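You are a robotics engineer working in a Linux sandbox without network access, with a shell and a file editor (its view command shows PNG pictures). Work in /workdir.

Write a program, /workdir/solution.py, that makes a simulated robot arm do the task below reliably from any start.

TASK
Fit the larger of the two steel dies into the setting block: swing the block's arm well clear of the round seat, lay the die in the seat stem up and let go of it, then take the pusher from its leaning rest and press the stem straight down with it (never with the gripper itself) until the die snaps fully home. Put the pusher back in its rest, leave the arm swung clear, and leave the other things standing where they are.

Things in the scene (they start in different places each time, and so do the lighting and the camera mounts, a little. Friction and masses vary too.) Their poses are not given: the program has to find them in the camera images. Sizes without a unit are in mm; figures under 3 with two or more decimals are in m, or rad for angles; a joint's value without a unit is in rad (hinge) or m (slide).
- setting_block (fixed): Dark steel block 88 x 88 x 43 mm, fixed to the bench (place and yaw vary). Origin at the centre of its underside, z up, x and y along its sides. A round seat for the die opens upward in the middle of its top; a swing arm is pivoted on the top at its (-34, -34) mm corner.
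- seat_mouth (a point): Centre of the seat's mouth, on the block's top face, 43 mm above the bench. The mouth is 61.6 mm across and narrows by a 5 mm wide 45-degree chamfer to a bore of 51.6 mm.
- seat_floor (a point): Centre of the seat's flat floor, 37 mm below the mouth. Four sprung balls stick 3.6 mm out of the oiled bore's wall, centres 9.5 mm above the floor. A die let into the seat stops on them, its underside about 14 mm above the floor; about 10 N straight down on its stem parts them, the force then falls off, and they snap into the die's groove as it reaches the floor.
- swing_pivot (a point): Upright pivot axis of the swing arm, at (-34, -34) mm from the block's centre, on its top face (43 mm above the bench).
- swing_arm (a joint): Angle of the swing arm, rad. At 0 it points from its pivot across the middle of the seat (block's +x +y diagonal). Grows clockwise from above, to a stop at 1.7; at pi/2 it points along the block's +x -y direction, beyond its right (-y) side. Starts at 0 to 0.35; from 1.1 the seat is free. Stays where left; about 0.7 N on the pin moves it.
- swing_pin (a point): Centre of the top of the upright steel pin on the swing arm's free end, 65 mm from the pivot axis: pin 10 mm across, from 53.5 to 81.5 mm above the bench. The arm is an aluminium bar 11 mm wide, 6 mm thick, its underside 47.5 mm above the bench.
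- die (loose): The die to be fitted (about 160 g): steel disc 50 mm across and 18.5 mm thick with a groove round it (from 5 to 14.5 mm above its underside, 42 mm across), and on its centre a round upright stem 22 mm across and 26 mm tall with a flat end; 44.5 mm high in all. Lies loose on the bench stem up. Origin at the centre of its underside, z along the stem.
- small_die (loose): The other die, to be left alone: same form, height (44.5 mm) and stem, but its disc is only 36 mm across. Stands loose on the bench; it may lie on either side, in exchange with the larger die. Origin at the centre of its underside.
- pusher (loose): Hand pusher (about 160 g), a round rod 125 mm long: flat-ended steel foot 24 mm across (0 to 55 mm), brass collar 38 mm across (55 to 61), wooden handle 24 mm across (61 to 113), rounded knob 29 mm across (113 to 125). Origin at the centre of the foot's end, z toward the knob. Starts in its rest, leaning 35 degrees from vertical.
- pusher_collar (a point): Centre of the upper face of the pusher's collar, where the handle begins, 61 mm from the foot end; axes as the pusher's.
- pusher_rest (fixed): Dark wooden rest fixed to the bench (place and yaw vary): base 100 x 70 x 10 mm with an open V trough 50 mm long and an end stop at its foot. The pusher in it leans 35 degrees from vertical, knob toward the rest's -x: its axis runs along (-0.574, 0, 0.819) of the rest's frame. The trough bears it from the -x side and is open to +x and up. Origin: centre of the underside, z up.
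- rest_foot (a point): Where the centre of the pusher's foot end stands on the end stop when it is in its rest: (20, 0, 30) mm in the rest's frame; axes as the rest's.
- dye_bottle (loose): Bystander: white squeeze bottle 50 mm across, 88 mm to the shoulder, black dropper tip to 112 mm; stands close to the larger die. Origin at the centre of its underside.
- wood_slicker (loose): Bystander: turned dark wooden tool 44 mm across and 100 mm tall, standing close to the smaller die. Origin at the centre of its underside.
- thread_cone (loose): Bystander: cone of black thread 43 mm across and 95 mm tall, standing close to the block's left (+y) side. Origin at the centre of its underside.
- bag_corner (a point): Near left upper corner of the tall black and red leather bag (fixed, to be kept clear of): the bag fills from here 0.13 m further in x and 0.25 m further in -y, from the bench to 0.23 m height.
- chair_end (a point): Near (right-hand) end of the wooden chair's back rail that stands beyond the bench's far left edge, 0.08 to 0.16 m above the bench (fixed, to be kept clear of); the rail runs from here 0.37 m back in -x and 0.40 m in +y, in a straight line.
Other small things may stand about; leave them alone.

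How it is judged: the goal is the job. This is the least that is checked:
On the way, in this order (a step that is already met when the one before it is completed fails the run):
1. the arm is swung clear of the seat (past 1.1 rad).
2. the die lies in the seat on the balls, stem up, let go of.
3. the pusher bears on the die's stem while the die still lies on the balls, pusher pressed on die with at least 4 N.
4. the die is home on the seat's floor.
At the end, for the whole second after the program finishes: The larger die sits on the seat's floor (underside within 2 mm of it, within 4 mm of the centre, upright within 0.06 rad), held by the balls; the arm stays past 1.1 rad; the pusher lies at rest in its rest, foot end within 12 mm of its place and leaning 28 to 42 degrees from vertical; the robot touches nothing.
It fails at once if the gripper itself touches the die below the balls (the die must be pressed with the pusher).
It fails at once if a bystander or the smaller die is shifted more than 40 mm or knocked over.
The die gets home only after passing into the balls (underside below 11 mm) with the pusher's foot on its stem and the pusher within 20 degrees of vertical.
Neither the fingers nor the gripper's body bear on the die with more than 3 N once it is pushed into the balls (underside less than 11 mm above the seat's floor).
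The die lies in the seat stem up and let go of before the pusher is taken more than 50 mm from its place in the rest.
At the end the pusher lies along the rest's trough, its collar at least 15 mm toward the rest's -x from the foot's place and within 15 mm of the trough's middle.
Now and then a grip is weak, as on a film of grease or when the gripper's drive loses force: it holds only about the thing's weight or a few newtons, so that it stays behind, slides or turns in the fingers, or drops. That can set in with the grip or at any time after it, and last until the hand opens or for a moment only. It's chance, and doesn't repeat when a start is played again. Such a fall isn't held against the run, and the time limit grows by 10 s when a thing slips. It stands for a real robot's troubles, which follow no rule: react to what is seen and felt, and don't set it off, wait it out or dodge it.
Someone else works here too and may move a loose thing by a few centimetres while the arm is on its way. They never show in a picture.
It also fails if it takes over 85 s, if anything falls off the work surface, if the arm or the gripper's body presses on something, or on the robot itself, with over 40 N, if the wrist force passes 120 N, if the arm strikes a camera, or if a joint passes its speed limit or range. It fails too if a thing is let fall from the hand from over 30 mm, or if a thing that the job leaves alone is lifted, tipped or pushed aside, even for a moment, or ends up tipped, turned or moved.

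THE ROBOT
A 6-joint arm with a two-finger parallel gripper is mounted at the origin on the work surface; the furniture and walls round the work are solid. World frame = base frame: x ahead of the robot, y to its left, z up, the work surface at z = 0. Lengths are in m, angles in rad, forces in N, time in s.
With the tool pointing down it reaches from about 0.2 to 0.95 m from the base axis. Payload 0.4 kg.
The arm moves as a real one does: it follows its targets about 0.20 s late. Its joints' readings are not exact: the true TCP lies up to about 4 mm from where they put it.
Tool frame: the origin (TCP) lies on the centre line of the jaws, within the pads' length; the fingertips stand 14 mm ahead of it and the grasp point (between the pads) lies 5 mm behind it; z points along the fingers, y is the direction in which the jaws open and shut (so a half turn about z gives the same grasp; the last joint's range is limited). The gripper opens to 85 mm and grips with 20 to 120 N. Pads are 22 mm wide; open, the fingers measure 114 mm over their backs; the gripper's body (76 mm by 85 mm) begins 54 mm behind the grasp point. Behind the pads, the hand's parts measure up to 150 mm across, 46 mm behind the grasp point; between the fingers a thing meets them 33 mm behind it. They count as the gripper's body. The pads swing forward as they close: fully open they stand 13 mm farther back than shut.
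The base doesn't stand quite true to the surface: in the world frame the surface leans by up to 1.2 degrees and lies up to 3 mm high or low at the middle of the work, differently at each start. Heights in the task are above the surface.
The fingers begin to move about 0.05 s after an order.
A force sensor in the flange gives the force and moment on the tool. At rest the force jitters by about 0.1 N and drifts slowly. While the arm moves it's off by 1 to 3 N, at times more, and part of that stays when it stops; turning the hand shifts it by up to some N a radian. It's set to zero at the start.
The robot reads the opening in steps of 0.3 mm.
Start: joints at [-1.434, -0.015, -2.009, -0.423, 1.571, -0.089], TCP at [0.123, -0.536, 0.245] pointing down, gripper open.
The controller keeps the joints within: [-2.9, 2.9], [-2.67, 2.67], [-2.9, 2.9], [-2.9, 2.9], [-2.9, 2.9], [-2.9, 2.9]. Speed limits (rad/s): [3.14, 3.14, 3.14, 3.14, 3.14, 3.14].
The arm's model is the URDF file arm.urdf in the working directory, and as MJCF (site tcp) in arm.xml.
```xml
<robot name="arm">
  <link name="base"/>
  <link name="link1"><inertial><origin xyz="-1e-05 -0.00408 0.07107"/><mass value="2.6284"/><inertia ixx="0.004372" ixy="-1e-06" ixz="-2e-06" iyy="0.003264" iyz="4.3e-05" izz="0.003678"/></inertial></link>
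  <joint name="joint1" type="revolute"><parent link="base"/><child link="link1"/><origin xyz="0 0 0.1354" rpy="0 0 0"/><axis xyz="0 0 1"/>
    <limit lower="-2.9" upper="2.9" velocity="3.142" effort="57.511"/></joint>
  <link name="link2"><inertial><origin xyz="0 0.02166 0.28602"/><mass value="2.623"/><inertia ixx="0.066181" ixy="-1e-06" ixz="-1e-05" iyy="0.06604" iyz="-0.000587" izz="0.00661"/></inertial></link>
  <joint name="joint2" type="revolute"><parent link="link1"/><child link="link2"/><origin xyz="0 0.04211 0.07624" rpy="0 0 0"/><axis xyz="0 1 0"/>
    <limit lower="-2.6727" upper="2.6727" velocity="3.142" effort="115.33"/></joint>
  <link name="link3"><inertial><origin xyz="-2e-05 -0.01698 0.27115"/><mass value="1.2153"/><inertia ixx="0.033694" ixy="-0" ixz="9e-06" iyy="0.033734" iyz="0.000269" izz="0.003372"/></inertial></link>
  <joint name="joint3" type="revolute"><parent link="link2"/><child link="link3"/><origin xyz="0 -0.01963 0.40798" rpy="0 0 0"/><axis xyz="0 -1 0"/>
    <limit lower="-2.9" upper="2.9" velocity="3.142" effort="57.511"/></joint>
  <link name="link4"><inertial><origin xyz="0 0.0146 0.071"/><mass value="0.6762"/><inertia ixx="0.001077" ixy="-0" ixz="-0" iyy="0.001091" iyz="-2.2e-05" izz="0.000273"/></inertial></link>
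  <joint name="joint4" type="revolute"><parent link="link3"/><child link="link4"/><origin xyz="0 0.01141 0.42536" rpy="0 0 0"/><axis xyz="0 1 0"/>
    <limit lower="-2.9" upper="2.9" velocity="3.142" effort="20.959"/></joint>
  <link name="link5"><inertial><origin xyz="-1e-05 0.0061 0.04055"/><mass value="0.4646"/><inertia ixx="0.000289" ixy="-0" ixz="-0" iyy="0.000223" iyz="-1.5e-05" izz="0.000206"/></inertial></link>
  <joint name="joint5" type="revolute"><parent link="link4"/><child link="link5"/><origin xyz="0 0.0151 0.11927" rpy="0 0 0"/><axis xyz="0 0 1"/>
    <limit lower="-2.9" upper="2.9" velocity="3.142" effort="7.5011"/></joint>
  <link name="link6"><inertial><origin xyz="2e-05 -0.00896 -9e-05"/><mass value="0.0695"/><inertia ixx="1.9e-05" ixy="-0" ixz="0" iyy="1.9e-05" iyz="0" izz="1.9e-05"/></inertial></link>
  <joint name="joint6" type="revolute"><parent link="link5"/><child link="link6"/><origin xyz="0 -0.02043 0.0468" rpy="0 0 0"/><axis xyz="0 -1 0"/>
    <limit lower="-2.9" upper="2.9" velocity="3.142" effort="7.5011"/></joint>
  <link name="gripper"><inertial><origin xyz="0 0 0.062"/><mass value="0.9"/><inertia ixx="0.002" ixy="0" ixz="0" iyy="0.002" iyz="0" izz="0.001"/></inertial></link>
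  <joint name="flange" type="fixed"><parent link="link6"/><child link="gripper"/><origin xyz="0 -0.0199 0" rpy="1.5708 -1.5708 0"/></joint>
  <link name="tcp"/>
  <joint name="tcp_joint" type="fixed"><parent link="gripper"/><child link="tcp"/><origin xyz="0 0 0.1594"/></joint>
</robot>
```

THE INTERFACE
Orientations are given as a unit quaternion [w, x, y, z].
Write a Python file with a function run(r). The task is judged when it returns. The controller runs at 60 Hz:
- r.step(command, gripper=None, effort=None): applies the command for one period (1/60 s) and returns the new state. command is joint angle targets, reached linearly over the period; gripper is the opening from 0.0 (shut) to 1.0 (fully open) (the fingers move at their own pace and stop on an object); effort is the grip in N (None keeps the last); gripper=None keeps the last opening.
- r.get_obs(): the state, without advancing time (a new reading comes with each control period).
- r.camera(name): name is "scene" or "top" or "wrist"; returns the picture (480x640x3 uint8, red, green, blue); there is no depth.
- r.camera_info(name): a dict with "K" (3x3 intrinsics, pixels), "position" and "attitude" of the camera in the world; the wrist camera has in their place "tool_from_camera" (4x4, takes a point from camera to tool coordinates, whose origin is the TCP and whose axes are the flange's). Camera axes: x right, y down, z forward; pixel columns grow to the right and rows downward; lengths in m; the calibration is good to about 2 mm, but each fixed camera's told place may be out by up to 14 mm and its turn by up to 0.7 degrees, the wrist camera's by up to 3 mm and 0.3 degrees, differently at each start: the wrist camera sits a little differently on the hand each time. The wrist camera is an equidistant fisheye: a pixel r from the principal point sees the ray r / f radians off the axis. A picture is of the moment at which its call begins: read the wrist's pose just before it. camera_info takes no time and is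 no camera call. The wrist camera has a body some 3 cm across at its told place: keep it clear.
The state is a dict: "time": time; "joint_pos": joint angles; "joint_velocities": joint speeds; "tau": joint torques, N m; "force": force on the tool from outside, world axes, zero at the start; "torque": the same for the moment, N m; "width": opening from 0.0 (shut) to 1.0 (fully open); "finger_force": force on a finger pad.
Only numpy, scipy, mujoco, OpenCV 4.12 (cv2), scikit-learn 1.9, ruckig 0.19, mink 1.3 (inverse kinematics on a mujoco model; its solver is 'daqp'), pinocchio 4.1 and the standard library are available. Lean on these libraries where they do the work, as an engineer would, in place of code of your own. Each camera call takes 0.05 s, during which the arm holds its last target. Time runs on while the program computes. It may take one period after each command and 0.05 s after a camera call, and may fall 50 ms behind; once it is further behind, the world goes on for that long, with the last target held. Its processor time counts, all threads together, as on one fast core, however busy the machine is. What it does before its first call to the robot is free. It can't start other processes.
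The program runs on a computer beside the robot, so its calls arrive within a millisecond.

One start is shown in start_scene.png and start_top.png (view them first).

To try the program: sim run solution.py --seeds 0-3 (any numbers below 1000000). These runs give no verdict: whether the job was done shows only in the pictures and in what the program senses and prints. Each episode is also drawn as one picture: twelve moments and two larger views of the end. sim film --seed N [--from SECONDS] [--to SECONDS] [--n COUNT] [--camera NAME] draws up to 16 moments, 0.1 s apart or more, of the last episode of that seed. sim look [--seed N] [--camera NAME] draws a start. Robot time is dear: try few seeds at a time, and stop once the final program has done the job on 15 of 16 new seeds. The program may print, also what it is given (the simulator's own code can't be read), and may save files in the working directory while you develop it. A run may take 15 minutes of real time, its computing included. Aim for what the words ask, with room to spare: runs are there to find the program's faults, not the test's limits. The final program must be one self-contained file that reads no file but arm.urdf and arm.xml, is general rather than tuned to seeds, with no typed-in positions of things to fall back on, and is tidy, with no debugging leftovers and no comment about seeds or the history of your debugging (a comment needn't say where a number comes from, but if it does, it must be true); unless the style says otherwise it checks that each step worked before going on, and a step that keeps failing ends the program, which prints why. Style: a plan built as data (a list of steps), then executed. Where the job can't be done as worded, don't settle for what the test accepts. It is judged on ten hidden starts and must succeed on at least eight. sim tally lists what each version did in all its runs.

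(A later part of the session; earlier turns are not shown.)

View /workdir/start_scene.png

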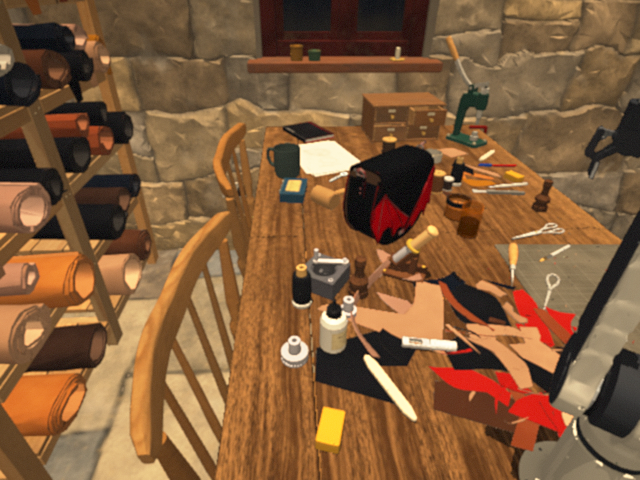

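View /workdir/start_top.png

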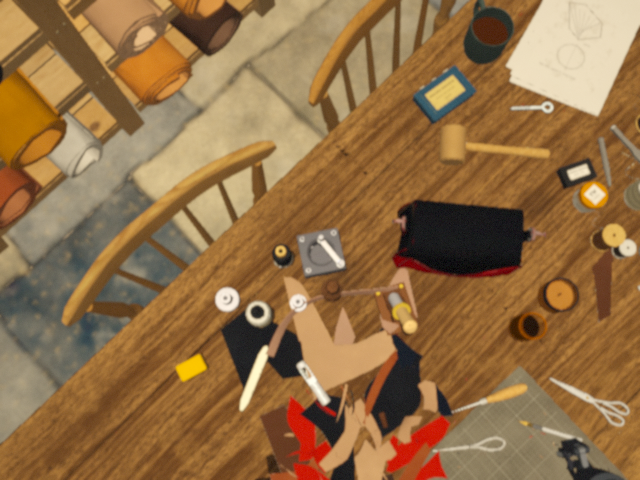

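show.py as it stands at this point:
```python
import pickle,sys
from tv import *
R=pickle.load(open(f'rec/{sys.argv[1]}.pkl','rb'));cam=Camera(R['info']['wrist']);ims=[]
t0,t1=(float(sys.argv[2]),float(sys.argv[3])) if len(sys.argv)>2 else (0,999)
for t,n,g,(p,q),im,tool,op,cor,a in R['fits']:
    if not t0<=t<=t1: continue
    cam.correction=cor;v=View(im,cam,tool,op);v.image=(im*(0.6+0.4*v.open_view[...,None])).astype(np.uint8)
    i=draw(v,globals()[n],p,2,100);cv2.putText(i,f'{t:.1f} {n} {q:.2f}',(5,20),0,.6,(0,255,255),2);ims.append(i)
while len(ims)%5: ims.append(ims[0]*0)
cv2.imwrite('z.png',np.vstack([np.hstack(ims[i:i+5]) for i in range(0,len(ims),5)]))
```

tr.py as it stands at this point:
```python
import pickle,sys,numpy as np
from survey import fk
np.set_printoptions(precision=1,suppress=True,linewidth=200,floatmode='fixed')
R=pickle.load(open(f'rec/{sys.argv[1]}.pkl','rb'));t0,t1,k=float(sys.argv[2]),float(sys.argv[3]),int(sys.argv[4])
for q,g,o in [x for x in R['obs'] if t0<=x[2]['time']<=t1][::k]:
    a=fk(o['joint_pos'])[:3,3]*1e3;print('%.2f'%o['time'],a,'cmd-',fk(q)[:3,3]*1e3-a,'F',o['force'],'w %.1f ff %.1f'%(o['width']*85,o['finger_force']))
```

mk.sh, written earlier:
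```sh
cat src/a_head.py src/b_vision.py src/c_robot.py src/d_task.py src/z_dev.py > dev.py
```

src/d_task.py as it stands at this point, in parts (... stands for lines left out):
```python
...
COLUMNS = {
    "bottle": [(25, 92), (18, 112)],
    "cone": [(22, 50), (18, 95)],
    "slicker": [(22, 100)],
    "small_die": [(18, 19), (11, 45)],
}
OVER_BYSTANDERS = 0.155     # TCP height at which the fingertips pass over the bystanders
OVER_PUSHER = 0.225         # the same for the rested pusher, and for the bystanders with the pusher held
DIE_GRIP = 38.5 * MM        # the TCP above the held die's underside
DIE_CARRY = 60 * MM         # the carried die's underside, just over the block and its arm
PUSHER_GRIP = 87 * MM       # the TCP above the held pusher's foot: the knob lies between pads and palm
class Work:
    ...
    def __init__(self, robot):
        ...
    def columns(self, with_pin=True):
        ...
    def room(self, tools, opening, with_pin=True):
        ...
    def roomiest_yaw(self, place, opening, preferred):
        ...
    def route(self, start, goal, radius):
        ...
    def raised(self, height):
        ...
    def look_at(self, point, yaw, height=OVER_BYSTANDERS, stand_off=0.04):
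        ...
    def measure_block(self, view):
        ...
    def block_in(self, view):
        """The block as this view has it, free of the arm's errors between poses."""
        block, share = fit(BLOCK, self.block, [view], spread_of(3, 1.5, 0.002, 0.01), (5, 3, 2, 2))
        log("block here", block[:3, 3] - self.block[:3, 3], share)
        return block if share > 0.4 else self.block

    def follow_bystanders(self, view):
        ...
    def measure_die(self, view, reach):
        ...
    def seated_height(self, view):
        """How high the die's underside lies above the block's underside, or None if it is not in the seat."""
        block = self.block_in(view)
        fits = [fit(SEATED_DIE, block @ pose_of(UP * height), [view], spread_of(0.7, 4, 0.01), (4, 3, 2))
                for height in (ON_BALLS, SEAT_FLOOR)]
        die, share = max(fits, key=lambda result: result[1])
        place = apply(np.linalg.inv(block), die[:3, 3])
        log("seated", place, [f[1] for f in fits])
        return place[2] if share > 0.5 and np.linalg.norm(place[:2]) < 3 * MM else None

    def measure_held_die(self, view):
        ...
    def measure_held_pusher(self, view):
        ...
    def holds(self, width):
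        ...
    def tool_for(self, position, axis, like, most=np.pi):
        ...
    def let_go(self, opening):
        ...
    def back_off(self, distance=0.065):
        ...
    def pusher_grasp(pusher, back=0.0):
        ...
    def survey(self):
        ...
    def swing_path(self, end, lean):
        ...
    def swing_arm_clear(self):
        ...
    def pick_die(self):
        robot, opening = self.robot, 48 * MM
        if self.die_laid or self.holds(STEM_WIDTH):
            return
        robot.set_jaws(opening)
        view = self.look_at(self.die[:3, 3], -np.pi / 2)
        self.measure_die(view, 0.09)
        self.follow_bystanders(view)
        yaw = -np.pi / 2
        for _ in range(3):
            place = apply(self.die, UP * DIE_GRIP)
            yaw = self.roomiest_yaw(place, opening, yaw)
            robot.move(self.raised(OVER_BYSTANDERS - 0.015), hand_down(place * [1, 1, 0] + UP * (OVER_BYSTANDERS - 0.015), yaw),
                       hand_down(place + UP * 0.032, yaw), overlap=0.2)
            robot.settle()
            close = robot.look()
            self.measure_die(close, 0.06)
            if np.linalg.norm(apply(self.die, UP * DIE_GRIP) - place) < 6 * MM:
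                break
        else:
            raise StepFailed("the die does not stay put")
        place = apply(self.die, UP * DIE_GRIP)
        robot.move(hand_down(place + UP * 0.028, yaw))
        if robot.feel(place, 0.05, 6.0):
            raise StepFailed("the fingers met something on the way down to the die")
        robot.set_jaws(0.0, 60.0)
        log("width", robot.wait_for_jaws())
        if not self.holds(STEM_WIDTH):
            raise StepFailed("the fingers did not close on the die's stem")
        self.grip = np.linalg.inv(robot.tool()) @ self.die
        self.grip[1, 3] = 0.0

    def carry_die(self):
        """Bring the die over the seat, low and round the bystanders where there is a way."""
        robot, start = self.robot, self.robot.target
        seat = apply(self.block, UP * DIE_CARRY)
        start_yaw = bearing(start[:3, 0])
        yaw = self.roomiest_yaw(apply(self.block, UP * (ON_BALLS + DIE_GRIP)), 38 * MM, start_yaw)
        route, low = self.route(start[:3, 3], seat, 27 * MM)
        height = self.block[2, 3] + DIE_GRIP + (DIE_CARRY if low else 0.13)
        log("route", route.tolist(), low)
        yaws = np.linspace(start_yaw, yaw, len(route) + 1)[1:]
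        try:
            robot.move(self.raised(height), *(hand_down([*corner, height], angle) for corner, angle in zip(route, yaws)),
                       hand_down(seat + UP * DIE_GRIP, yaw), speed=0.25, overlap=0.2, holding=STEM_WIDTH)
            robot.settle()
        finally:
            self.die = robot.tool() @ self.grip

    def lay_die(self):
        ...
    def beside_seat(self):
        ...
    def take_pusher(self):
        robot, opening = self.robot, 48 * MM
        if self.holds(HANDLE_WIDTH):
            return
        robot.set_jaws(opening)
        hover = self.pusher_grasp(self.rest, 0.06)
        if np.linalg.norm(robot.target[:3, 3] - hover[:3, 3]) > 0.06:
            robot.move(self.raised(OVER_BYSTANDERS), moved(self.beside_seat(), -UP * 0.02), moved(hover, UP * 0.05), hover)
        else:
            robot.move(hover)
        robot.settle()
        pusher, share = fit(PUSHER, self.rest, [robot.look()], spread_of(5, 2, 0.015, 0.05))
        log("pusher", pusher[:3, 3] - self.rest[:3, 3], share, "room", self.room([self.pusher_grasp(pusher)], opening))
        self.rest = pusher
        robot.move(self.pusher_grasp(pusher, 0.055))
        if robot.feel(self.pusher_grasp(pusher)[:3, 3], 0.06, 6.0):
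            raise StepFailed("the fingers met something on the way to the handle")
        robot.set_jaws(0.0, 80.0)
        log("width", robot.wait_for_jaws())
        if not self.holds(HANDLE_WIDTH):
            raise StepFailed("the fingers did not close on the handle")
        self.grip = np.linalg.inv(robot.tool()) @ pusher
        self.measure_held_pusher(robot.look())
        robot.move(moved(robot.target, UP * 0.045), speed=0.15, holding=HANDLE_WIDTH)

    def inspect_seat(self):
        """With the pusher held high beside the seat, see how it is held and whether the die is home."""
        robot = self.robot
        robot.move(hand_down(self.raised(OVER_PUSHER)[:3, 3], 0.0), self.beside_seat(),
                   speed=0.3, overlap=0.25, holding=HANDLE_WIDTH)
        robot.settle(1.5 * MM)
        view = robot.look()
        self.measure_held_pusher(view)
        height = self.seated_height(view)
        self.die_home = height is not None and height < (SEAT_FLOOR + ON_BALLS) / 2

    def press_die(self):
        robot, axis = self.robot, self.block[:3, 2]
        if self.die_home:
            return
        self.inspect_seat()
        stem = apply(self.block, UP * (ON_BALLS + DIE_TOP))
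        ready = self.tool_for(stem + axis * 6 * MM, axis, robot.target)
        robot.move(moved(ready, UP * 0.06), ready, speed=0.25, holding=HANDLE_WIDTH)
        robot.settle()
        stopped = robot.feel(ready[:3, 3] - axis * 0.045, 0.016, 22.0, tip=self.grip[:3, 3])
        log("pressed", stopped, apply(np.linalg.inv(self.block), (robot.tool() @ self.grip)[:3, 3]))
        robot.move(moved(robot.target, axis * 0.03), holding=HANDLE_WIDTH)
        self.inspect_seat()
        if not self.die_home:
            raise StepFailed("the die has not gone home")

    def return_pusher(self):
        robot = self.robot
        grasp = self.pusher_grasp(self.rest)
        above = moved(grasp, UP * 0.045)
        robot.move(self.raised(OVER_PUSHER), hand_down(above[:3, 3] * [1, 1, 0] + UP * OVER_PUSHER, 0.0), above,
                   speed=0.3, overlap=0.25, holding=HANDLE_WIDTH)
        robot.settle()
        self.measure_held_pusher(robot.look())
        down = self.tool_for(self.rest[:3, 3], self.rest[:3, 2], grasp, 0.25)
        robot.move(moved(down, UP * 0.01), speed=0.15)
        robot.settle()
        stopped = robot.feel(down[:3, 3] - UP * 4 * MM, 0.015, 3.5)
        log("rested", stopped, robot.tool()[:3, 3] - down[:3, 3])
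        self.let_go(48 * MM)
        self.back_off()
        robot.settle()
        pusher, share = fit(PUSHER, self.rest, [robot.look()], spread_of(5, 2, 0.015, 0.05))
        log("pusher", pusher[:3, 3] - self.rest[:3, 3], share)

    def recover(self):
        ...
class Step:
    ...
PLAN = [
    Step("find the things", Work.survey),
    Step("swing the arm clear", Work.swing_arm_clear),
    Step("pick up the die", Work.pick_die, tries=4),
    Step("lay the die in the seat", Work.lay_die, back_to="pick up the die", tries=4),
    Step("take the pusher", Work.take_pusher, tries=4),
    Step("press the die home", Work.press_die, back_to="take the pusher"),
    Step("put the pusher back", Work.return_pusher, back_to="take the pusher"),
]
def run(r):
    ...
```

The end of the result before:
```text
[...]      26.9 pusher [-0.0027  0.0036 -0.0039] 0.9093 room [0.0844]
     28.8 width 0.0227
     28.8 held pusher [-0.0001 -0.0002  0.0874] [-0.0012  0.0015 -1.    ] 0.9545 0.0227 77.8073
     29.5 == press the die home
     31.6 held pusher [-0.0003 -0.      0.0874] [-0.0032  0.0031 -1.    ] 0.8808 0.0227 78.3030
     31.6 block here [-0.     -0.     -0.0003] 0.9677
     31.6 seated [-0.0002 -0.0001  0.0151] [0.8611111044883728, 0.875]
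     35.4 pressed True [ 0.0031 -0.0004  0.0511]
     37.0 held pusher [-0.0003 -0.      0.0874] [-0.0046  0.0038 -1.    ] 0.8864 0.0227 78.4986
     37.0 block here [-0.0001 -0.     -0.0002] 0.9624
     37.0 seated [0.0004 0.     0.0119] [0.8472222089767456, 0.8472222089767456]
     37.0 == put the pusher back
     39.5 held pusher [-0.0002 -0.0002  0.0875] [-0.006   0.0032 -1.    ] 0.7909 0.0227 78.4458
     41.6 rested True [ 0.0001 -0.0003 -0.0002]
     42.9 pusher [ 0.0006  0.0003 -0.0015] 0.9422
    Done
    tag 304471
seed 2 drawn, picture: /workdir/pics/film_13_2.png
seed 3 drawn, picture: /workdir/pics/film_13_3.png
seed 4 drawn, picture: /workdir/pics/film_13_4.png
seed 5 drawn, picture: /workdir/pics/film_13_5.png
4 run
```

```bash
cd /workdir; python show.py 302026 30 38; cp z.png m.png; python show.py 304471 30 38; python -c "
import cv2,numpy as np;cv2.imwrite('z.png',np.vstack([cv2.imread('m.png'),cv2.imread('z.png')]))"; python tr.py 343635 32.5 35.2 6
```

View /workdir/z.png

View /workdir/pics/film_13_3.png

```text
32.50 [587.9 -95.6 156.3] cmd- [-0.4  0.3 -0.7] F [ 5.6 -1.4 -1.8] w 22.2 ff 78.0
32.60 [587.8 -95.4 156.0] cmd- [-0.2  0.2 -0.7] F [ 5.6 -1.3 -1.5] w 22.2 ff 78.0
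32.70 [587.8 -95.4 155.7] cmd- [-0.3  0.1 -2.1] F [ 6.0 -1.2 -1.0] w 22.2 ff 78.0
32.80 [587.7 -95.3 154.8] cmd- [-0.2  0.1 -2.8] F [ 5.8 -1.0 -0.9] w 22.2 ff 78.0
32.90 [587.5 -95.2 153.4] cmd- [-0.1  0.0 -2.9] F [ 5.1 -1.8 -1.2] w 22.2 ff 78.0
33.00 [587.5 -95.2 151.8] cmd- [-0.0 -0.0 -2.9] F [ 5.6 -1.8 -1.1] w 22.2 ff 78.0
33.10 [587.4 -95.2 150.2] cmd- [-0.0 -0.0 -2.9] F [ 5.3 -1.9 -0.8] w 22.2 ff 78.0
33.20 [587.4 -95.2 148.6] cmd- [-0.0 -0.1 -3.0] F [ 6.0 -1.5 -1.0] w 22.2 ff 78.0
33.30 [587.4 -95.2 147.0] cmd- [-0.0 -0.1 -3.0] F [ 6.3 -1.7 -0.6] w 22.2 ff 78.0
33.40 [588.2 -95.5 146.6] cmd- [-0.8  0.2 -4.1] F [ 5.1 -1.0  2.5] w 22.2 ff 78.0
33.50 [589.0 -95.7 146.4] cmd- [-1.9  0.5 -5.5] F [ 3.7 -0.7  6.9] w 22.4 ff 78.2
33.60 [589.7 -95.9 146.2] cmd- [-3.1  0.8 -6.9] F [ 3.2 -0.9  9.8] w 22.4 ff 78.5
33.70 [590.0 -95.9 145.6] cmd- [-4.1  1.0 -8.0] F [ 4.2 -1.4 10.9] w 22.4 ff 78.8
33.80 [588.4 -95.6 142.4] cmd- [-3.2  0.8 -6.3] F [ 6.5 -1.1  0.8] w 22.4 ff 78.6
33.90 [585.1 -94.6 136.6] cmd- [ 0.2 -0.2 -2.1] F [ 6.2 -1.1 -1.9] w 22.2 ff 78.5
34.00 [584.9 -94.5 134.9] cmd- [ 0.9 -0.5 -2.0] F [ 6.0 -1.5 -1.1] w 22.2 ff 78.5
34.10 [585.3 -94.6 133.6] cmd- [ 1.0 -0.5 -2.3] F [ 6.2 -1.3 -1.8] w 22.2 ff 78.5
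34.20 [586.3 -94.9 133.2] cmd- [ 0.3 -0.4 -3.5] F [ 4.7 -1.2  5.2] w 22.2 ff 78.5
34.30 [587.4 -95.1 133.1] cmd- [-0.7 -0.3 -5.0] F [ 3.2 -1.1 10.7] w 22.2 ff 78.8
34.40 [588.4 -95.2 133.1] cmd- [-2.0 -0.2 -6.6] F [ 2.2 -0.9 13.6] w 22.2 ff 79.1
34.50 [589.4 -95.4 133.0] cmd- [-3.4  0.0 -8.2] F [ 1.8 -0.8 16.7] w 22.4 ff 79.3
34.60 [590.3 -95.5 133.0] cmd- [-5.1  0.2 -9.7] F [ 1.7 -0.7 18.3] w 22.4 ff 79.5
34.70 [591.1 -95.7 133.0] cmd- [ -6.9   0.5 -11.3] F [ 1.4 -0.8 19.1] w 22.4 ff 79.6
34.80 [591.6 -95.7 133.0] cmd- [-4.2  0.3  0.1] F [ 0.5 -0.2 21.8] w 22.4 ff 79.8
34.90 [591.2 -95.7 133.1] cmd- [-3.8  0.3 -0.1] F [ 4.9 -2.1 14.4] w 22.4 ff 79.6
35.00 [590.0 -95.7 133.2] cmd- [-2.7  0.3 -0.2] F [ 8.3 -1.8  7.5] w 22.2 ff 79.0
35.10 [589.3 -95.4 133.2] cmd- [-1.9  0.0  1.5] F [ 8.0 -1.7  6.4] w 22.2 ff 78.9
35.20 [588.4 -95.3 133.2] cmd- [-0.9 -0.0 12.3] F [ 7.1 -2.0  3.9] w 22.2 ff 78.8
```

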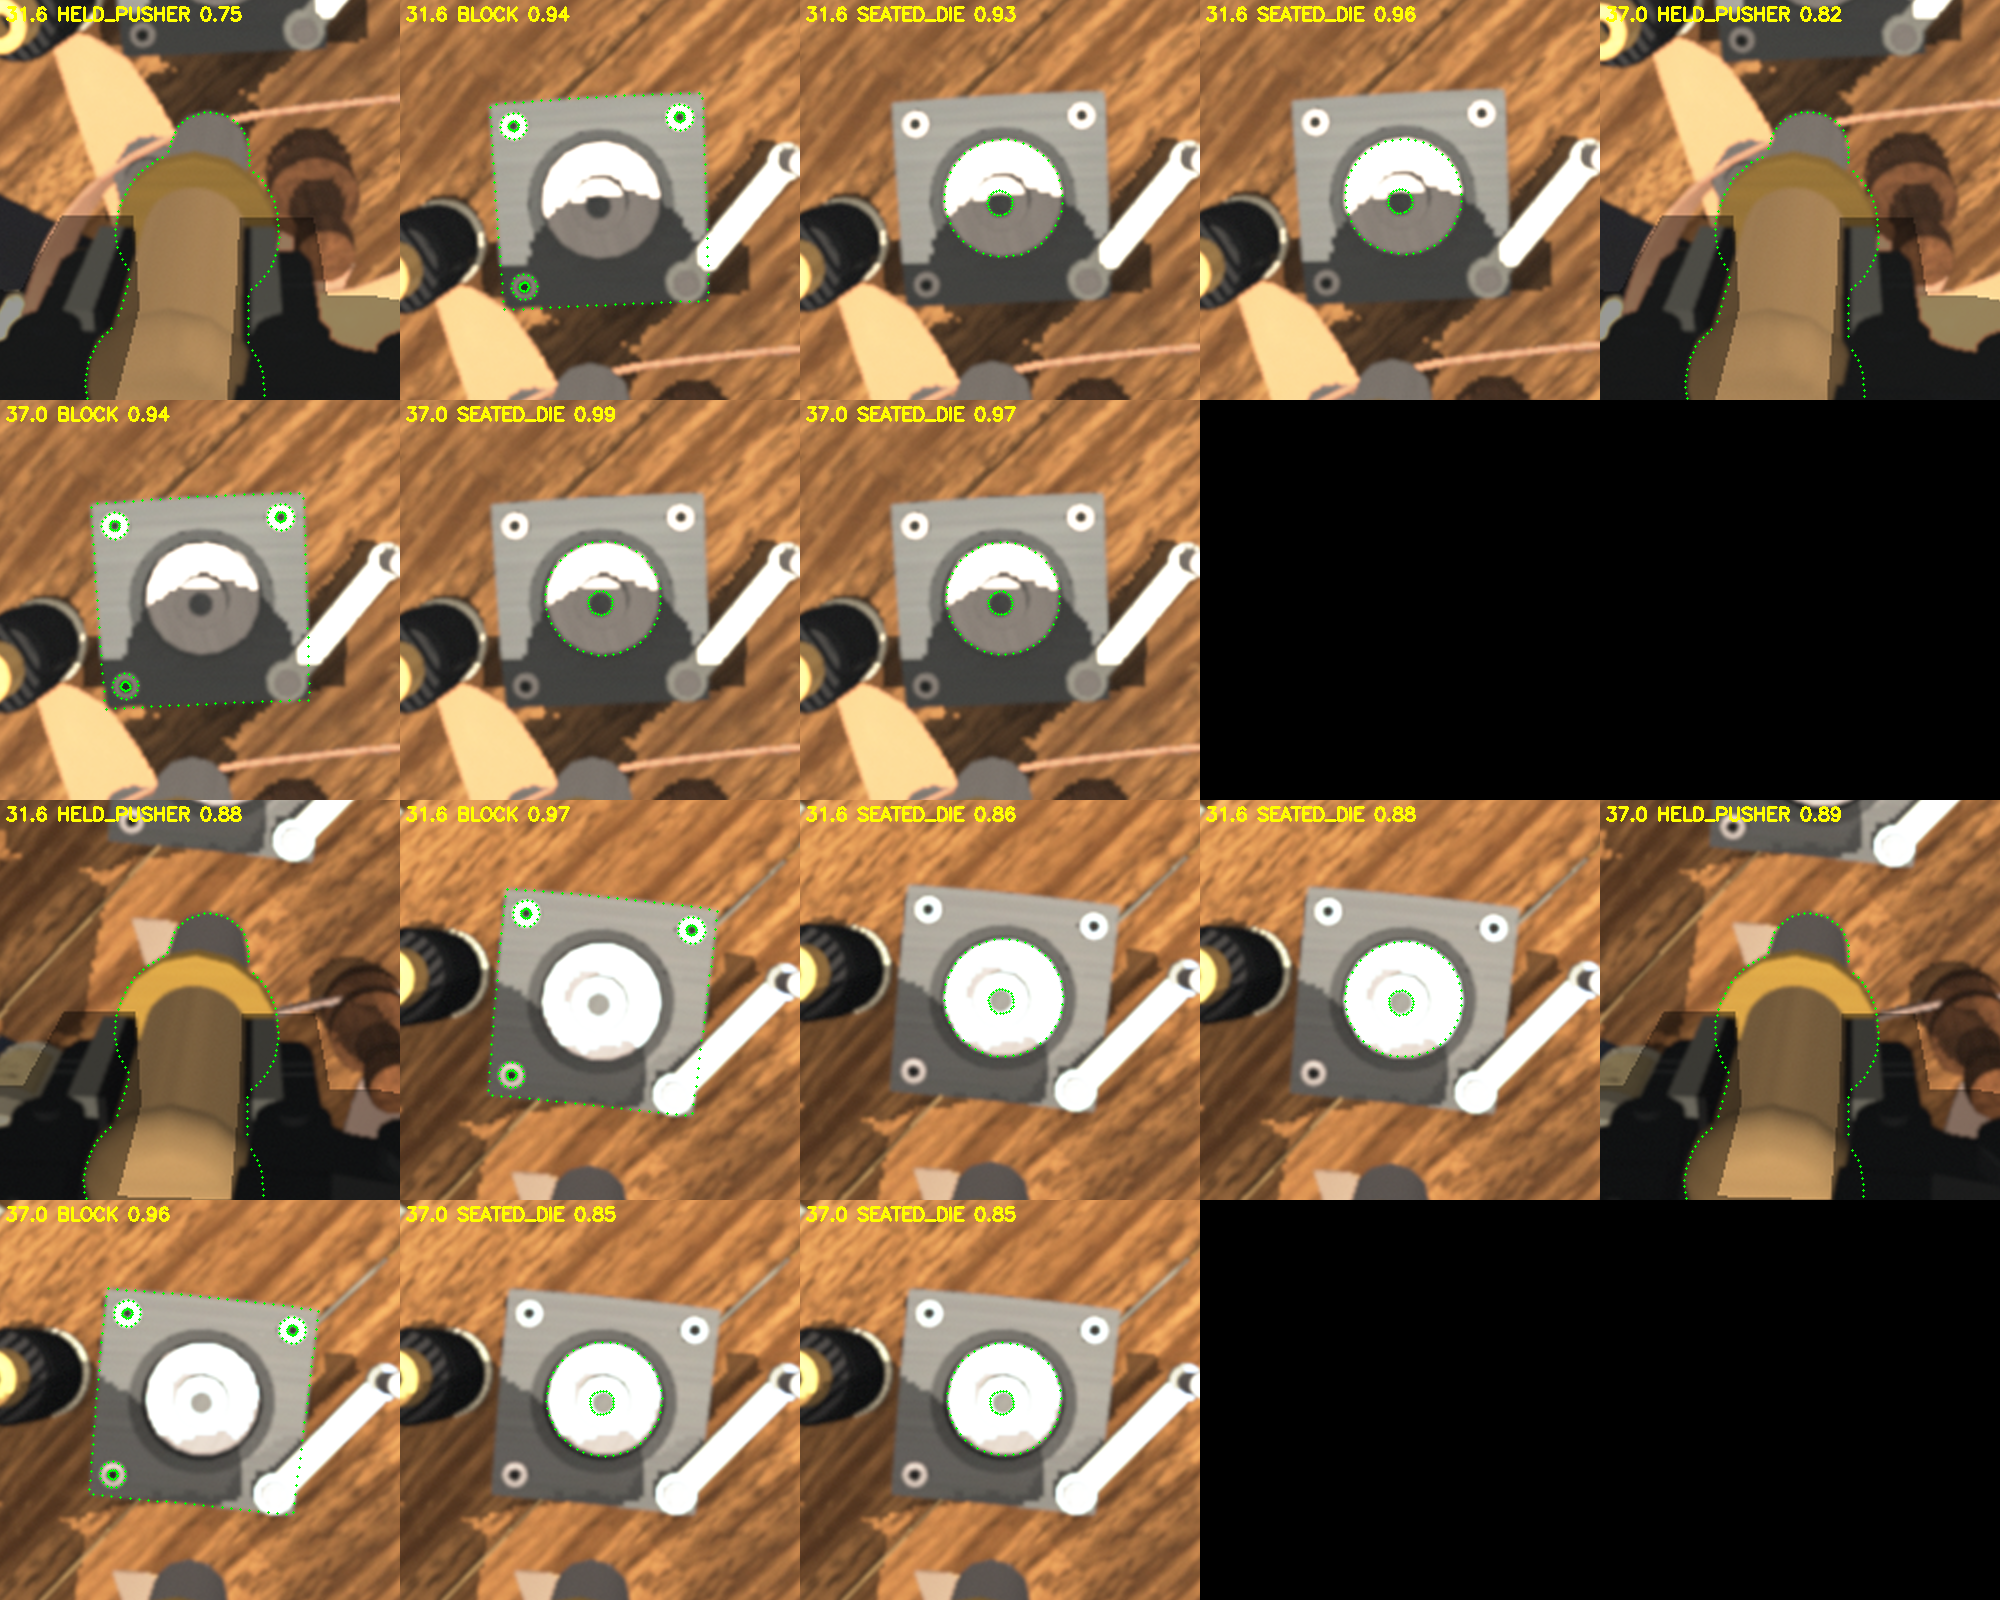

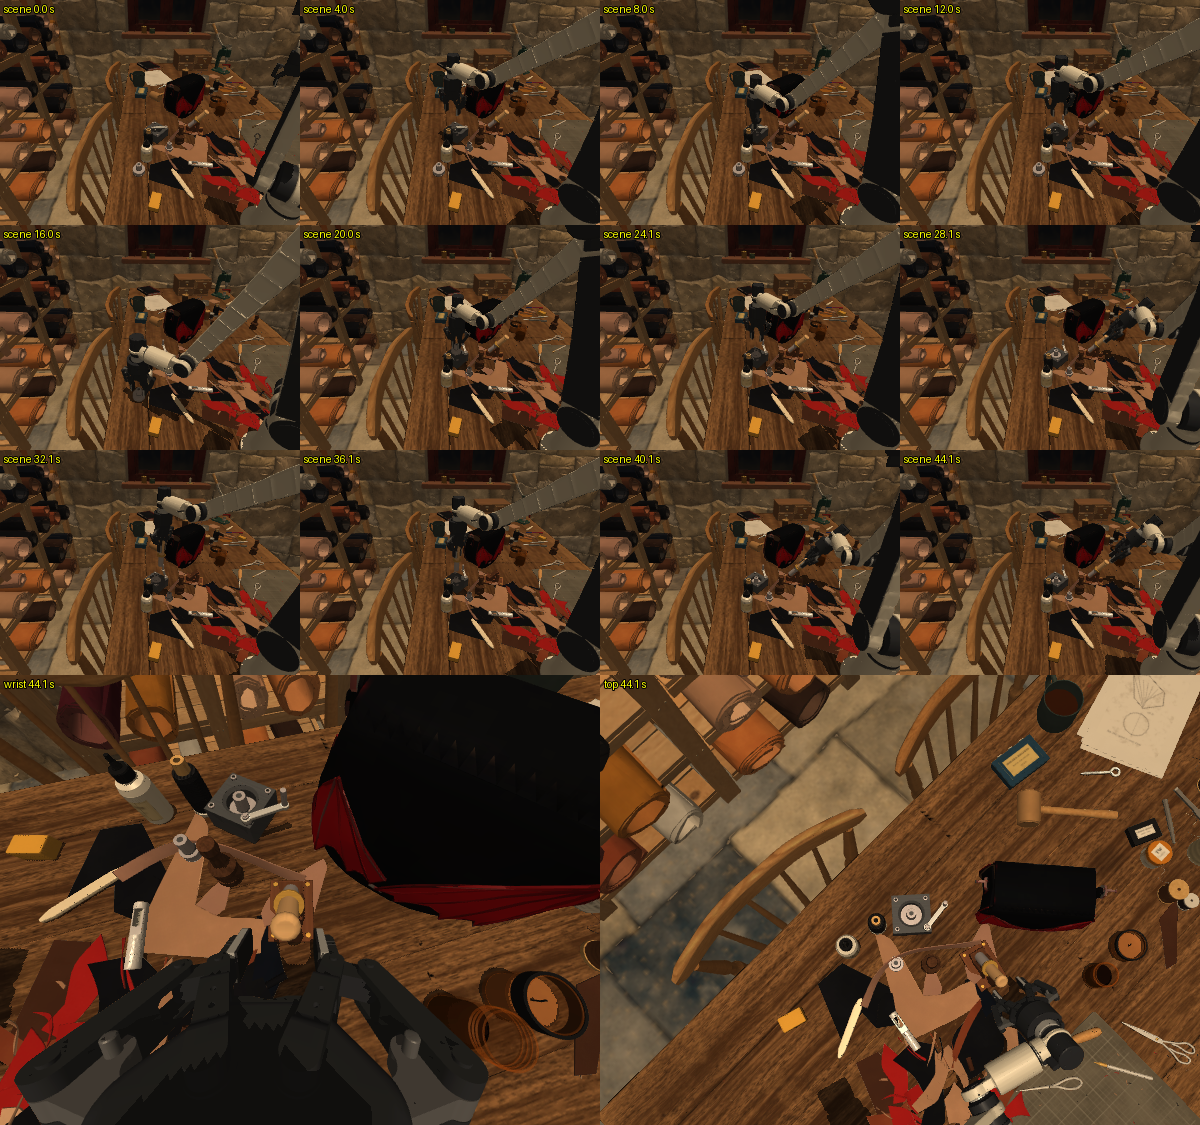

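```bash
cd /workdir; python - <<'E'
s=open('src/d_task.py').read()
i=s.index('    def inspect_seat');j=s.index('    def return_pusher')
s=s[:i]+'''    def press_die(self):
        robot, axis = self.robot, self.block[:3, 2]
        if self.die_home:
            return
        robot.move(hand_down(self.raised(OVER_PUSHER)[:3, 3], 0.0), self.beside_seat(),
                   speed=0.3, overlap=0.25, holding=HANDLE_WIDTH)
        robot.settle(1.5 * MM)
        self.measure_held_pusher(robot.look())
        stem = apply(self.block, UP * (ON_BALLS + DIE_TOP))
        ready = self.tool_for(stem + axis * 6 * MM, axis, robot.target)
        robot.move(moved(ready, UP * 0.06), ready, speed=0.25, holding=HANDLE_WIDTH)
        robot.settle()
        stopped = robot.feel(ready[:3, 3] - axis * 0.045, 0.016, 22.0, tip=self.grip[:3, 3])
        foot = apply(np.linalg.inv(self.block), (robot.tool() @ self.grip)[:3, 3])
        log("pressed", stopped, foot)
        robot.move(moved(ready, axis * 0.01), moved(ready, axis * 0.02 - ready[:3, 0] * 0.018), holding=HANDLE_WIDTH)
        robot.settle()
        height = self.seated_height(robot.look())
        if height is None:
            height = foot[2] - DIE_TOP
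        if not stopped or not SEAT_FLOOR - 5 * MM < height < (SEAT_FLOOR + ON_BALLS) / 2:
            raise StepFailed("the die has not gone home")
        self.die_home = True

'''+s[j:]
s=s.replace('''robot.move(self.raised(OVER_PUSHER), hand_down(above''','''robot.move(self.raised(OVER_PUSHER), self.beside_seat(), hand_down(above''')
s=s.replace("spread_of(0.7, 4, 0.01)","spread_of(0.5, 8, 0.01)")
s=s.replace('''        log("block here", block[:3, 3] - self.block[:3, 3], share)\n''','')
s=s.replace('log("route", route.tolist(), low)','log("route", len(route), low)')
s=s.replace("robot, opening = self.robot, 48 * MM\n        if self.die_laid","robot, opening = self.robot, 44 * MM\n        if self.die_laid")
open('src/d_task.py','w').write(s)
E
cat > summ.sh <<'E'
grep -E "^seed [0-9]+: |peaks|could not|Stopped|Done|tag|BYST|TURNED|Error|seated|pressed| die \[|rested|room" | cut -c1-150
E
sh mk.sh; sim run dev.py --seeds 6-13 > out1.txt; sh summ.sh < out1.txt
```

```text
seed 6: ran (42.13 s, 0.26 s of it while the program computed)
  peaks (forces smoothed over 0.04 s; joint_speed as a share of its limit): {'wrist_N': 24.59, 'joint_speed': 0.59}
      4.5 swing room [0.0145 0.0188 0.0182 0.0178 0.0192 0.0188 0.0181 0.0177]
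     12.8 die [ 0.4223 -0.0986  0.0038] 0.9769 0.8923
     12.8 room 0.0182 -75.0000
     14.3 die [ 0.422  -0.0974  0.0021] 0.7001 0.9000
     15.7 room 0.0187 -75.0000
     17.5 held die [-0.0011  0.      0.039 ] [-0.0016  0.0007  0.039 ] [-0.0004 -0.0143 -0.9999] 0.9342
     21.9 seated [ 0.0001 -0.0002  0.0188] [0.9861111044883728, 0.9861111044883728]
     24.9 pusher [-0.0012  0.0036  0.0007] 0.5780 room [0.0776]
     33.3 pressed True [ 0.0031 -0.0016  0.0523]
     34.2 seated [-0.0002  0.0002  0.0063] [0.8888888955116272, 0.9166666865348816]
     37.2   TURNED? [0.005  0.0004 0.0885] [-0.0398 -0.0044 -0.9992] 0.8965
     39.3 rested True [ 0.0005 -0.0003 -0.    ]
    Done
    tag 328929
seed 7: ran (26.11 s, 0.24 s of it while the program computed)
  peaks (forces smoothed over 0.04 s; joint_speed as a share of its limit): {'wrist_N': 2.17, 'joint_speed': 0.58}
      4.7 swing room [0.006 0.006 0.006 0.006 0.006 0.006 0.006 0.006]
     13.1 die [ 0.4327 -0.0836 -0.0026] 0.9328 0.9684
     13.1 room 0.0212 -75.0000
     14.6 die [ 0.4323 -0.082  -0.0049] 0.1445 0.9048
    14.6 s: could not pick up the die: the die is not to be seen standing on the bench
     16.5 die [ 0.4327 -0.0836 -0.0027] 0.9400 0.9789
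     16.5 room 0.0213 -75.0000
     18.0 die [ 0.4323 -0.082  -0.0049] 0.1483 0.9126
    18.0 s: could not pick up the die: the die is not to be seen standing on the bench
     19.9 die [ 0.4327 -0.0836 -0.0026] 0.9399 0.9684
     19.9 room 0.0212 -75.0000
     21.4 die [ 0.4323 -0.082  -0.005 ] 0.1482 0.9327
    21.4 s: could not pick up the die: the die is not to be seen standing on the bench
     23.3 die [ 0.4327 -0.0836 -0.0026] 0.9391 0.9684
     23.3 room 0.0212 -75.0000
     24.8 die [ 0.4323 -0.082  -0.0049] 0.1462 0.9320
    24.8 s: could not pick up the die: the die is not to be seen standing on the bench
    Stopped: 'pick up the die' failed 4 times.
    tag 309180
seed 8: ran (51.46 s, 0.09 s of it while the program computed)
  peaks (forces smoothed over 0.04 s; joint_speed as a share of its limit): {'wrist_N': 22.9, 'joint_speed': 0.74}
      4.5 swing room [0.0162 0.0157 0.0152 0.0149 0.0161 0.0156 0.0151 0.0148]
     13.2 die [ 0.433   0.0996 -0.0019] 0.9484 1.0000
     13.2 room 0.0207 -110.0000
     14.8 die [ 0.433   0.1005 -0.0031] 0.7227 0.9352
     16.3 room 0.0189 -110.0000
    17.1 s: could not lay the die in the seat: the thing slipped out of the fingers
     19.2 die [ 0.4312  0.0993 -0.0021] 0.9391 1.0000
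     19.2 room 0.0197 -110.0000
     20.8 die [ 0.4311  0.1    -0.0028] 0.7256 0.9259
     22.3 room 0.0189 -110.0000
     25.9 held die [0.0007 0.     0.0389] [-0.0002  0.      0.039 ] [-0.0145 -0.007  -0.9999] 0.9443
     30.2 seated [-0.0004 -0.0002  0.02  ] [0.9583333134651184, 0.9722222089767456]
     33.9 pusher [ 0.0008  0.0039 -0.0021] 0.9459 room [0.069]
     38.6   TURNED? [-0.0055 -0.0002  0.086 ] [ 0.0531 -0.0026 -0.9986] 0.9383
     42.5 pressed True [ 0.0029 -0.0005  0.0508]
     43.4 seated [0.     0.0002 0.0071] [0.9444444179534912, 0.9562216997146606]
     48.7 rested True [ 0.0003 -0.0004  0.0014]
    Done
    tag 312698
seed 9: ran (55.83 s, 0.25 s of it while the program computed)
  peaks (forces smoothed over 0.04 s; joint_speed as a share of its limit): {'wrist_N': 23.5, 'joint_speed': 0.57}
      4.5 swing room [0.0122 0.0175 0.0156 0.0142 0.0187 0.0175 0.0155 0.0141]
     13.2 die [ 0.4321 -0.0725 -0.0016] 0.9428 0.9746
     13.2 room 0.0160 -110.0000
     14.8 die [ 0.4328 -0.0703 -0.0044] 0.7207 0.9074
     16.3 room 0.0188 -110.0000
    17.4 s: could not lay the die in the seat: the thing slipped out of the fingers
     19.6 die [ 0.4394 -0.0801 -0.0007] 0.9519 0.9868
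     19.6 room 0.0123 -115.0000
     21.1 die [ 0.4399 -0.0782 -0.0036] 0.7482 0.9046
     22.6 room 0.0189 -115.0000
    23.4 s: could not lay the die in the seat: the thing slipped out of the fingers
     25.7 die [ 0.4386 -0.0808 -0.0011] 0.9484 0.9792
     25.7 room 0.0113 -115.0000
     27.2 die [ 0.4391 -0.0791 -0.0037] 0.7456 0.9167
     28.7 room 0.0189 -115.0000
     30.5 held die [0.001 0.    0.039] [0.0003 0.0002 0.0387] [-0.0163 -0.0074 -0.9998] 0.8875
     34.8 seated [ 0.0001 -0.0001  0.02  ] [0.9011226296424866, 0.9010534286499023]
     38.4 pusher [ 0.0002  0.0063 -0.002 ] 0.9353 room [0.062]
     47.1 pressed True [ 0.0028 -0.0016  0.0473]
     48.0 seated [-0.0004  0.0004  0.0063] [0.9583333134651184, 1.0]
     53.2 rested True [ 0.0003 -0.0005 -0.    ]
    Done
    tag 326092
seed 10: ran (44.01 s, 0.09 s of it while the program computed)
  peaks (forces smoothed over 0.04 s; joint_speed as a share of its limit): {'wrist_N': 23.47, 'joint_speed': 0.64}
      4.5 swing room [0.0006 0.0072 0.0143 0.0193 0.0043 0.0115 0.0193 0.0192]
     13.0 die [ 0.4181  0.1126 -0.002 ] 0.9938 1.0000
     13.0 room 0.0131 -90.0000
     14.4 die [ 0.4176  0.1136 -0.0009] 0.7331 1.0000
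     15.8 room 0.0188 -90.0000
     18.8 held die [0.0005 0.     0.039 ] [-0.0001  0.0004  0.0389] [-0.0021 -0.0155 -0.9999] 0.9333
     23.1 seated [ 0.0001 -0.0002  0.0183] [0.9722222089767456, 0.9861111044883728]
     26.3 pusher [ 0.0016  0.0012 -0.0014] 0.9284 room [0.0689]
     35.0 pressed True [ 0.0031 -0.0003  0.05  ]
     35.8 seated [-0.0003  0.0002  0.0067] [0.99280846118927, 0.9930576682090759]
     41.2 rested True [ 0.0006 -0.0005 -0.    ]
    Done
    tag 336934
seed 11: ran (43.2 s)
  peaks (forces smoothed over 0.04 s; joint_speed as a share of its limit): {'wrist_N': 22.93, 'joint_speed': 0.73}
      4.3 swing room [0.0012 0.0083 0.0083 0.0083 0.0083 0.0083 0.0083 0.0083]
     13.0 die [ 0.4649  0.0811 -0.0073] 0.9789 1.0000
     13.0 room 0.0160 -70.0000
     14.5 die [ 0.4647  0.082  -0.0086] 0.8942 1.0000
     16.0 room 0.0189 -85.0000
     18.8 held die [0.0007 0.     0.0389] [ 0.0003 -0.0001  0.0388] [-0.0111 -0.0033 -0.9999] 0.8590
     23.1 seated [ 0.0003 -0.0003  0.0189] [0.875, 0.875]
     26.2 pusher [ 0.0012  0.0033 -0.0022] 0.8793 room [0.0821]
     30.8   TURNED? [-0.0005 -0.      0.0873] [-0.0247 -0.0073 -0.9997] 0.7630
     34.5 pressed True [0.0031 0.0004 0.0517]
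     35.4 seated [-0.     -0.0001  0.0051] [0.9861111044883728, 0.9861111044883728]
     40.6 rested True [ 0.0002 -0.0001  0.    ]
    Done
    tag 289444
seed 12: ran (42.02 s, 0.05 s of it while the program computed)
  peaks (forces smoothed over 0.04 s; joint_speed as a share of its limit): {'wrist_N': 23.06, 'joint_speed': 0.57}
      4.5 swing room [0.0162 0.0182 0.0167 0.0157 0.0181 0.0182 0.0168 0.0158]
     12.9 die [ 0.4442 -0.1017  0.0012] 0.9752 0.9230
     12.9 room 0.0147 -65.0000
     14.5 die [ 0.444  -0.1007 -0.0021] 0.8357 0.9623
     16.0 room 0.0189 -65.0000
     17.6 held die [0.0006 0.     0.0389] [ 0.0003 -0.      0.039 ] [-0.0148  0.0029 -0.9999] 0.9968
     22.0 seated [ 0.0004 -0.0002  0.0194] [0.9027777910232544, 0.8888888955116272]
     24.8 pusher [-0.0027  0.002  -0.0023] 0.8888 room [0.0603]
     33.4 pressed True [ 0.003  -0.      0.0492]
     34.2 seated [ 0.0002 -0.      0.0064] [1.0, 1.0]
     39.4 rested True [ 0.0003 -0.0004  0.0001]
    Done
    tag 285261
seed 13: ran (44.43 s, 0.24 s of it while the program computed)
  peaks (forces smoothed over 0.04 s; joint_speed as a share of its limit): {'wrist_N': 24.44, 'joint_speed': 0.73}
      4.8 swing room [0.0151 0.0142 0.0134 0.0129 0.0142 0.0134 0.0127 0.0122]
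     13.4 die [0.4665 0.1085 0.0009] 0.9959 0.9271
     13.4 room 0.0231 -75.0000
     14.9 die [0.466  0.1094 0.    ] 0.7059 1.0000
     16.3 room 0.0188 -75.0000
     19.2 held die [0.0004 0.     0.039 ] [0.0002 0.0003 0.0389] [-0.0034 -0.0141 -0.9999] 0.9872
     23.5 seated [-0.     -0.0002  0.0181] [0.9993701577186584, 0.9993990659713745]
     26.6 pusher [-0.0023  0.0054 -0.0007] 0.6525 room [0.0886]
     35.4 pressed True [ 0.0032 -0.0002  0.0507]
     36.2 seated [-0.0003 -0.      0.006 ] [0.9595032930374146, 0.960310697555542]
     41.7 rested True [ 0.0003 -0.0003  0.    ]
    Done
    tag 344251
```

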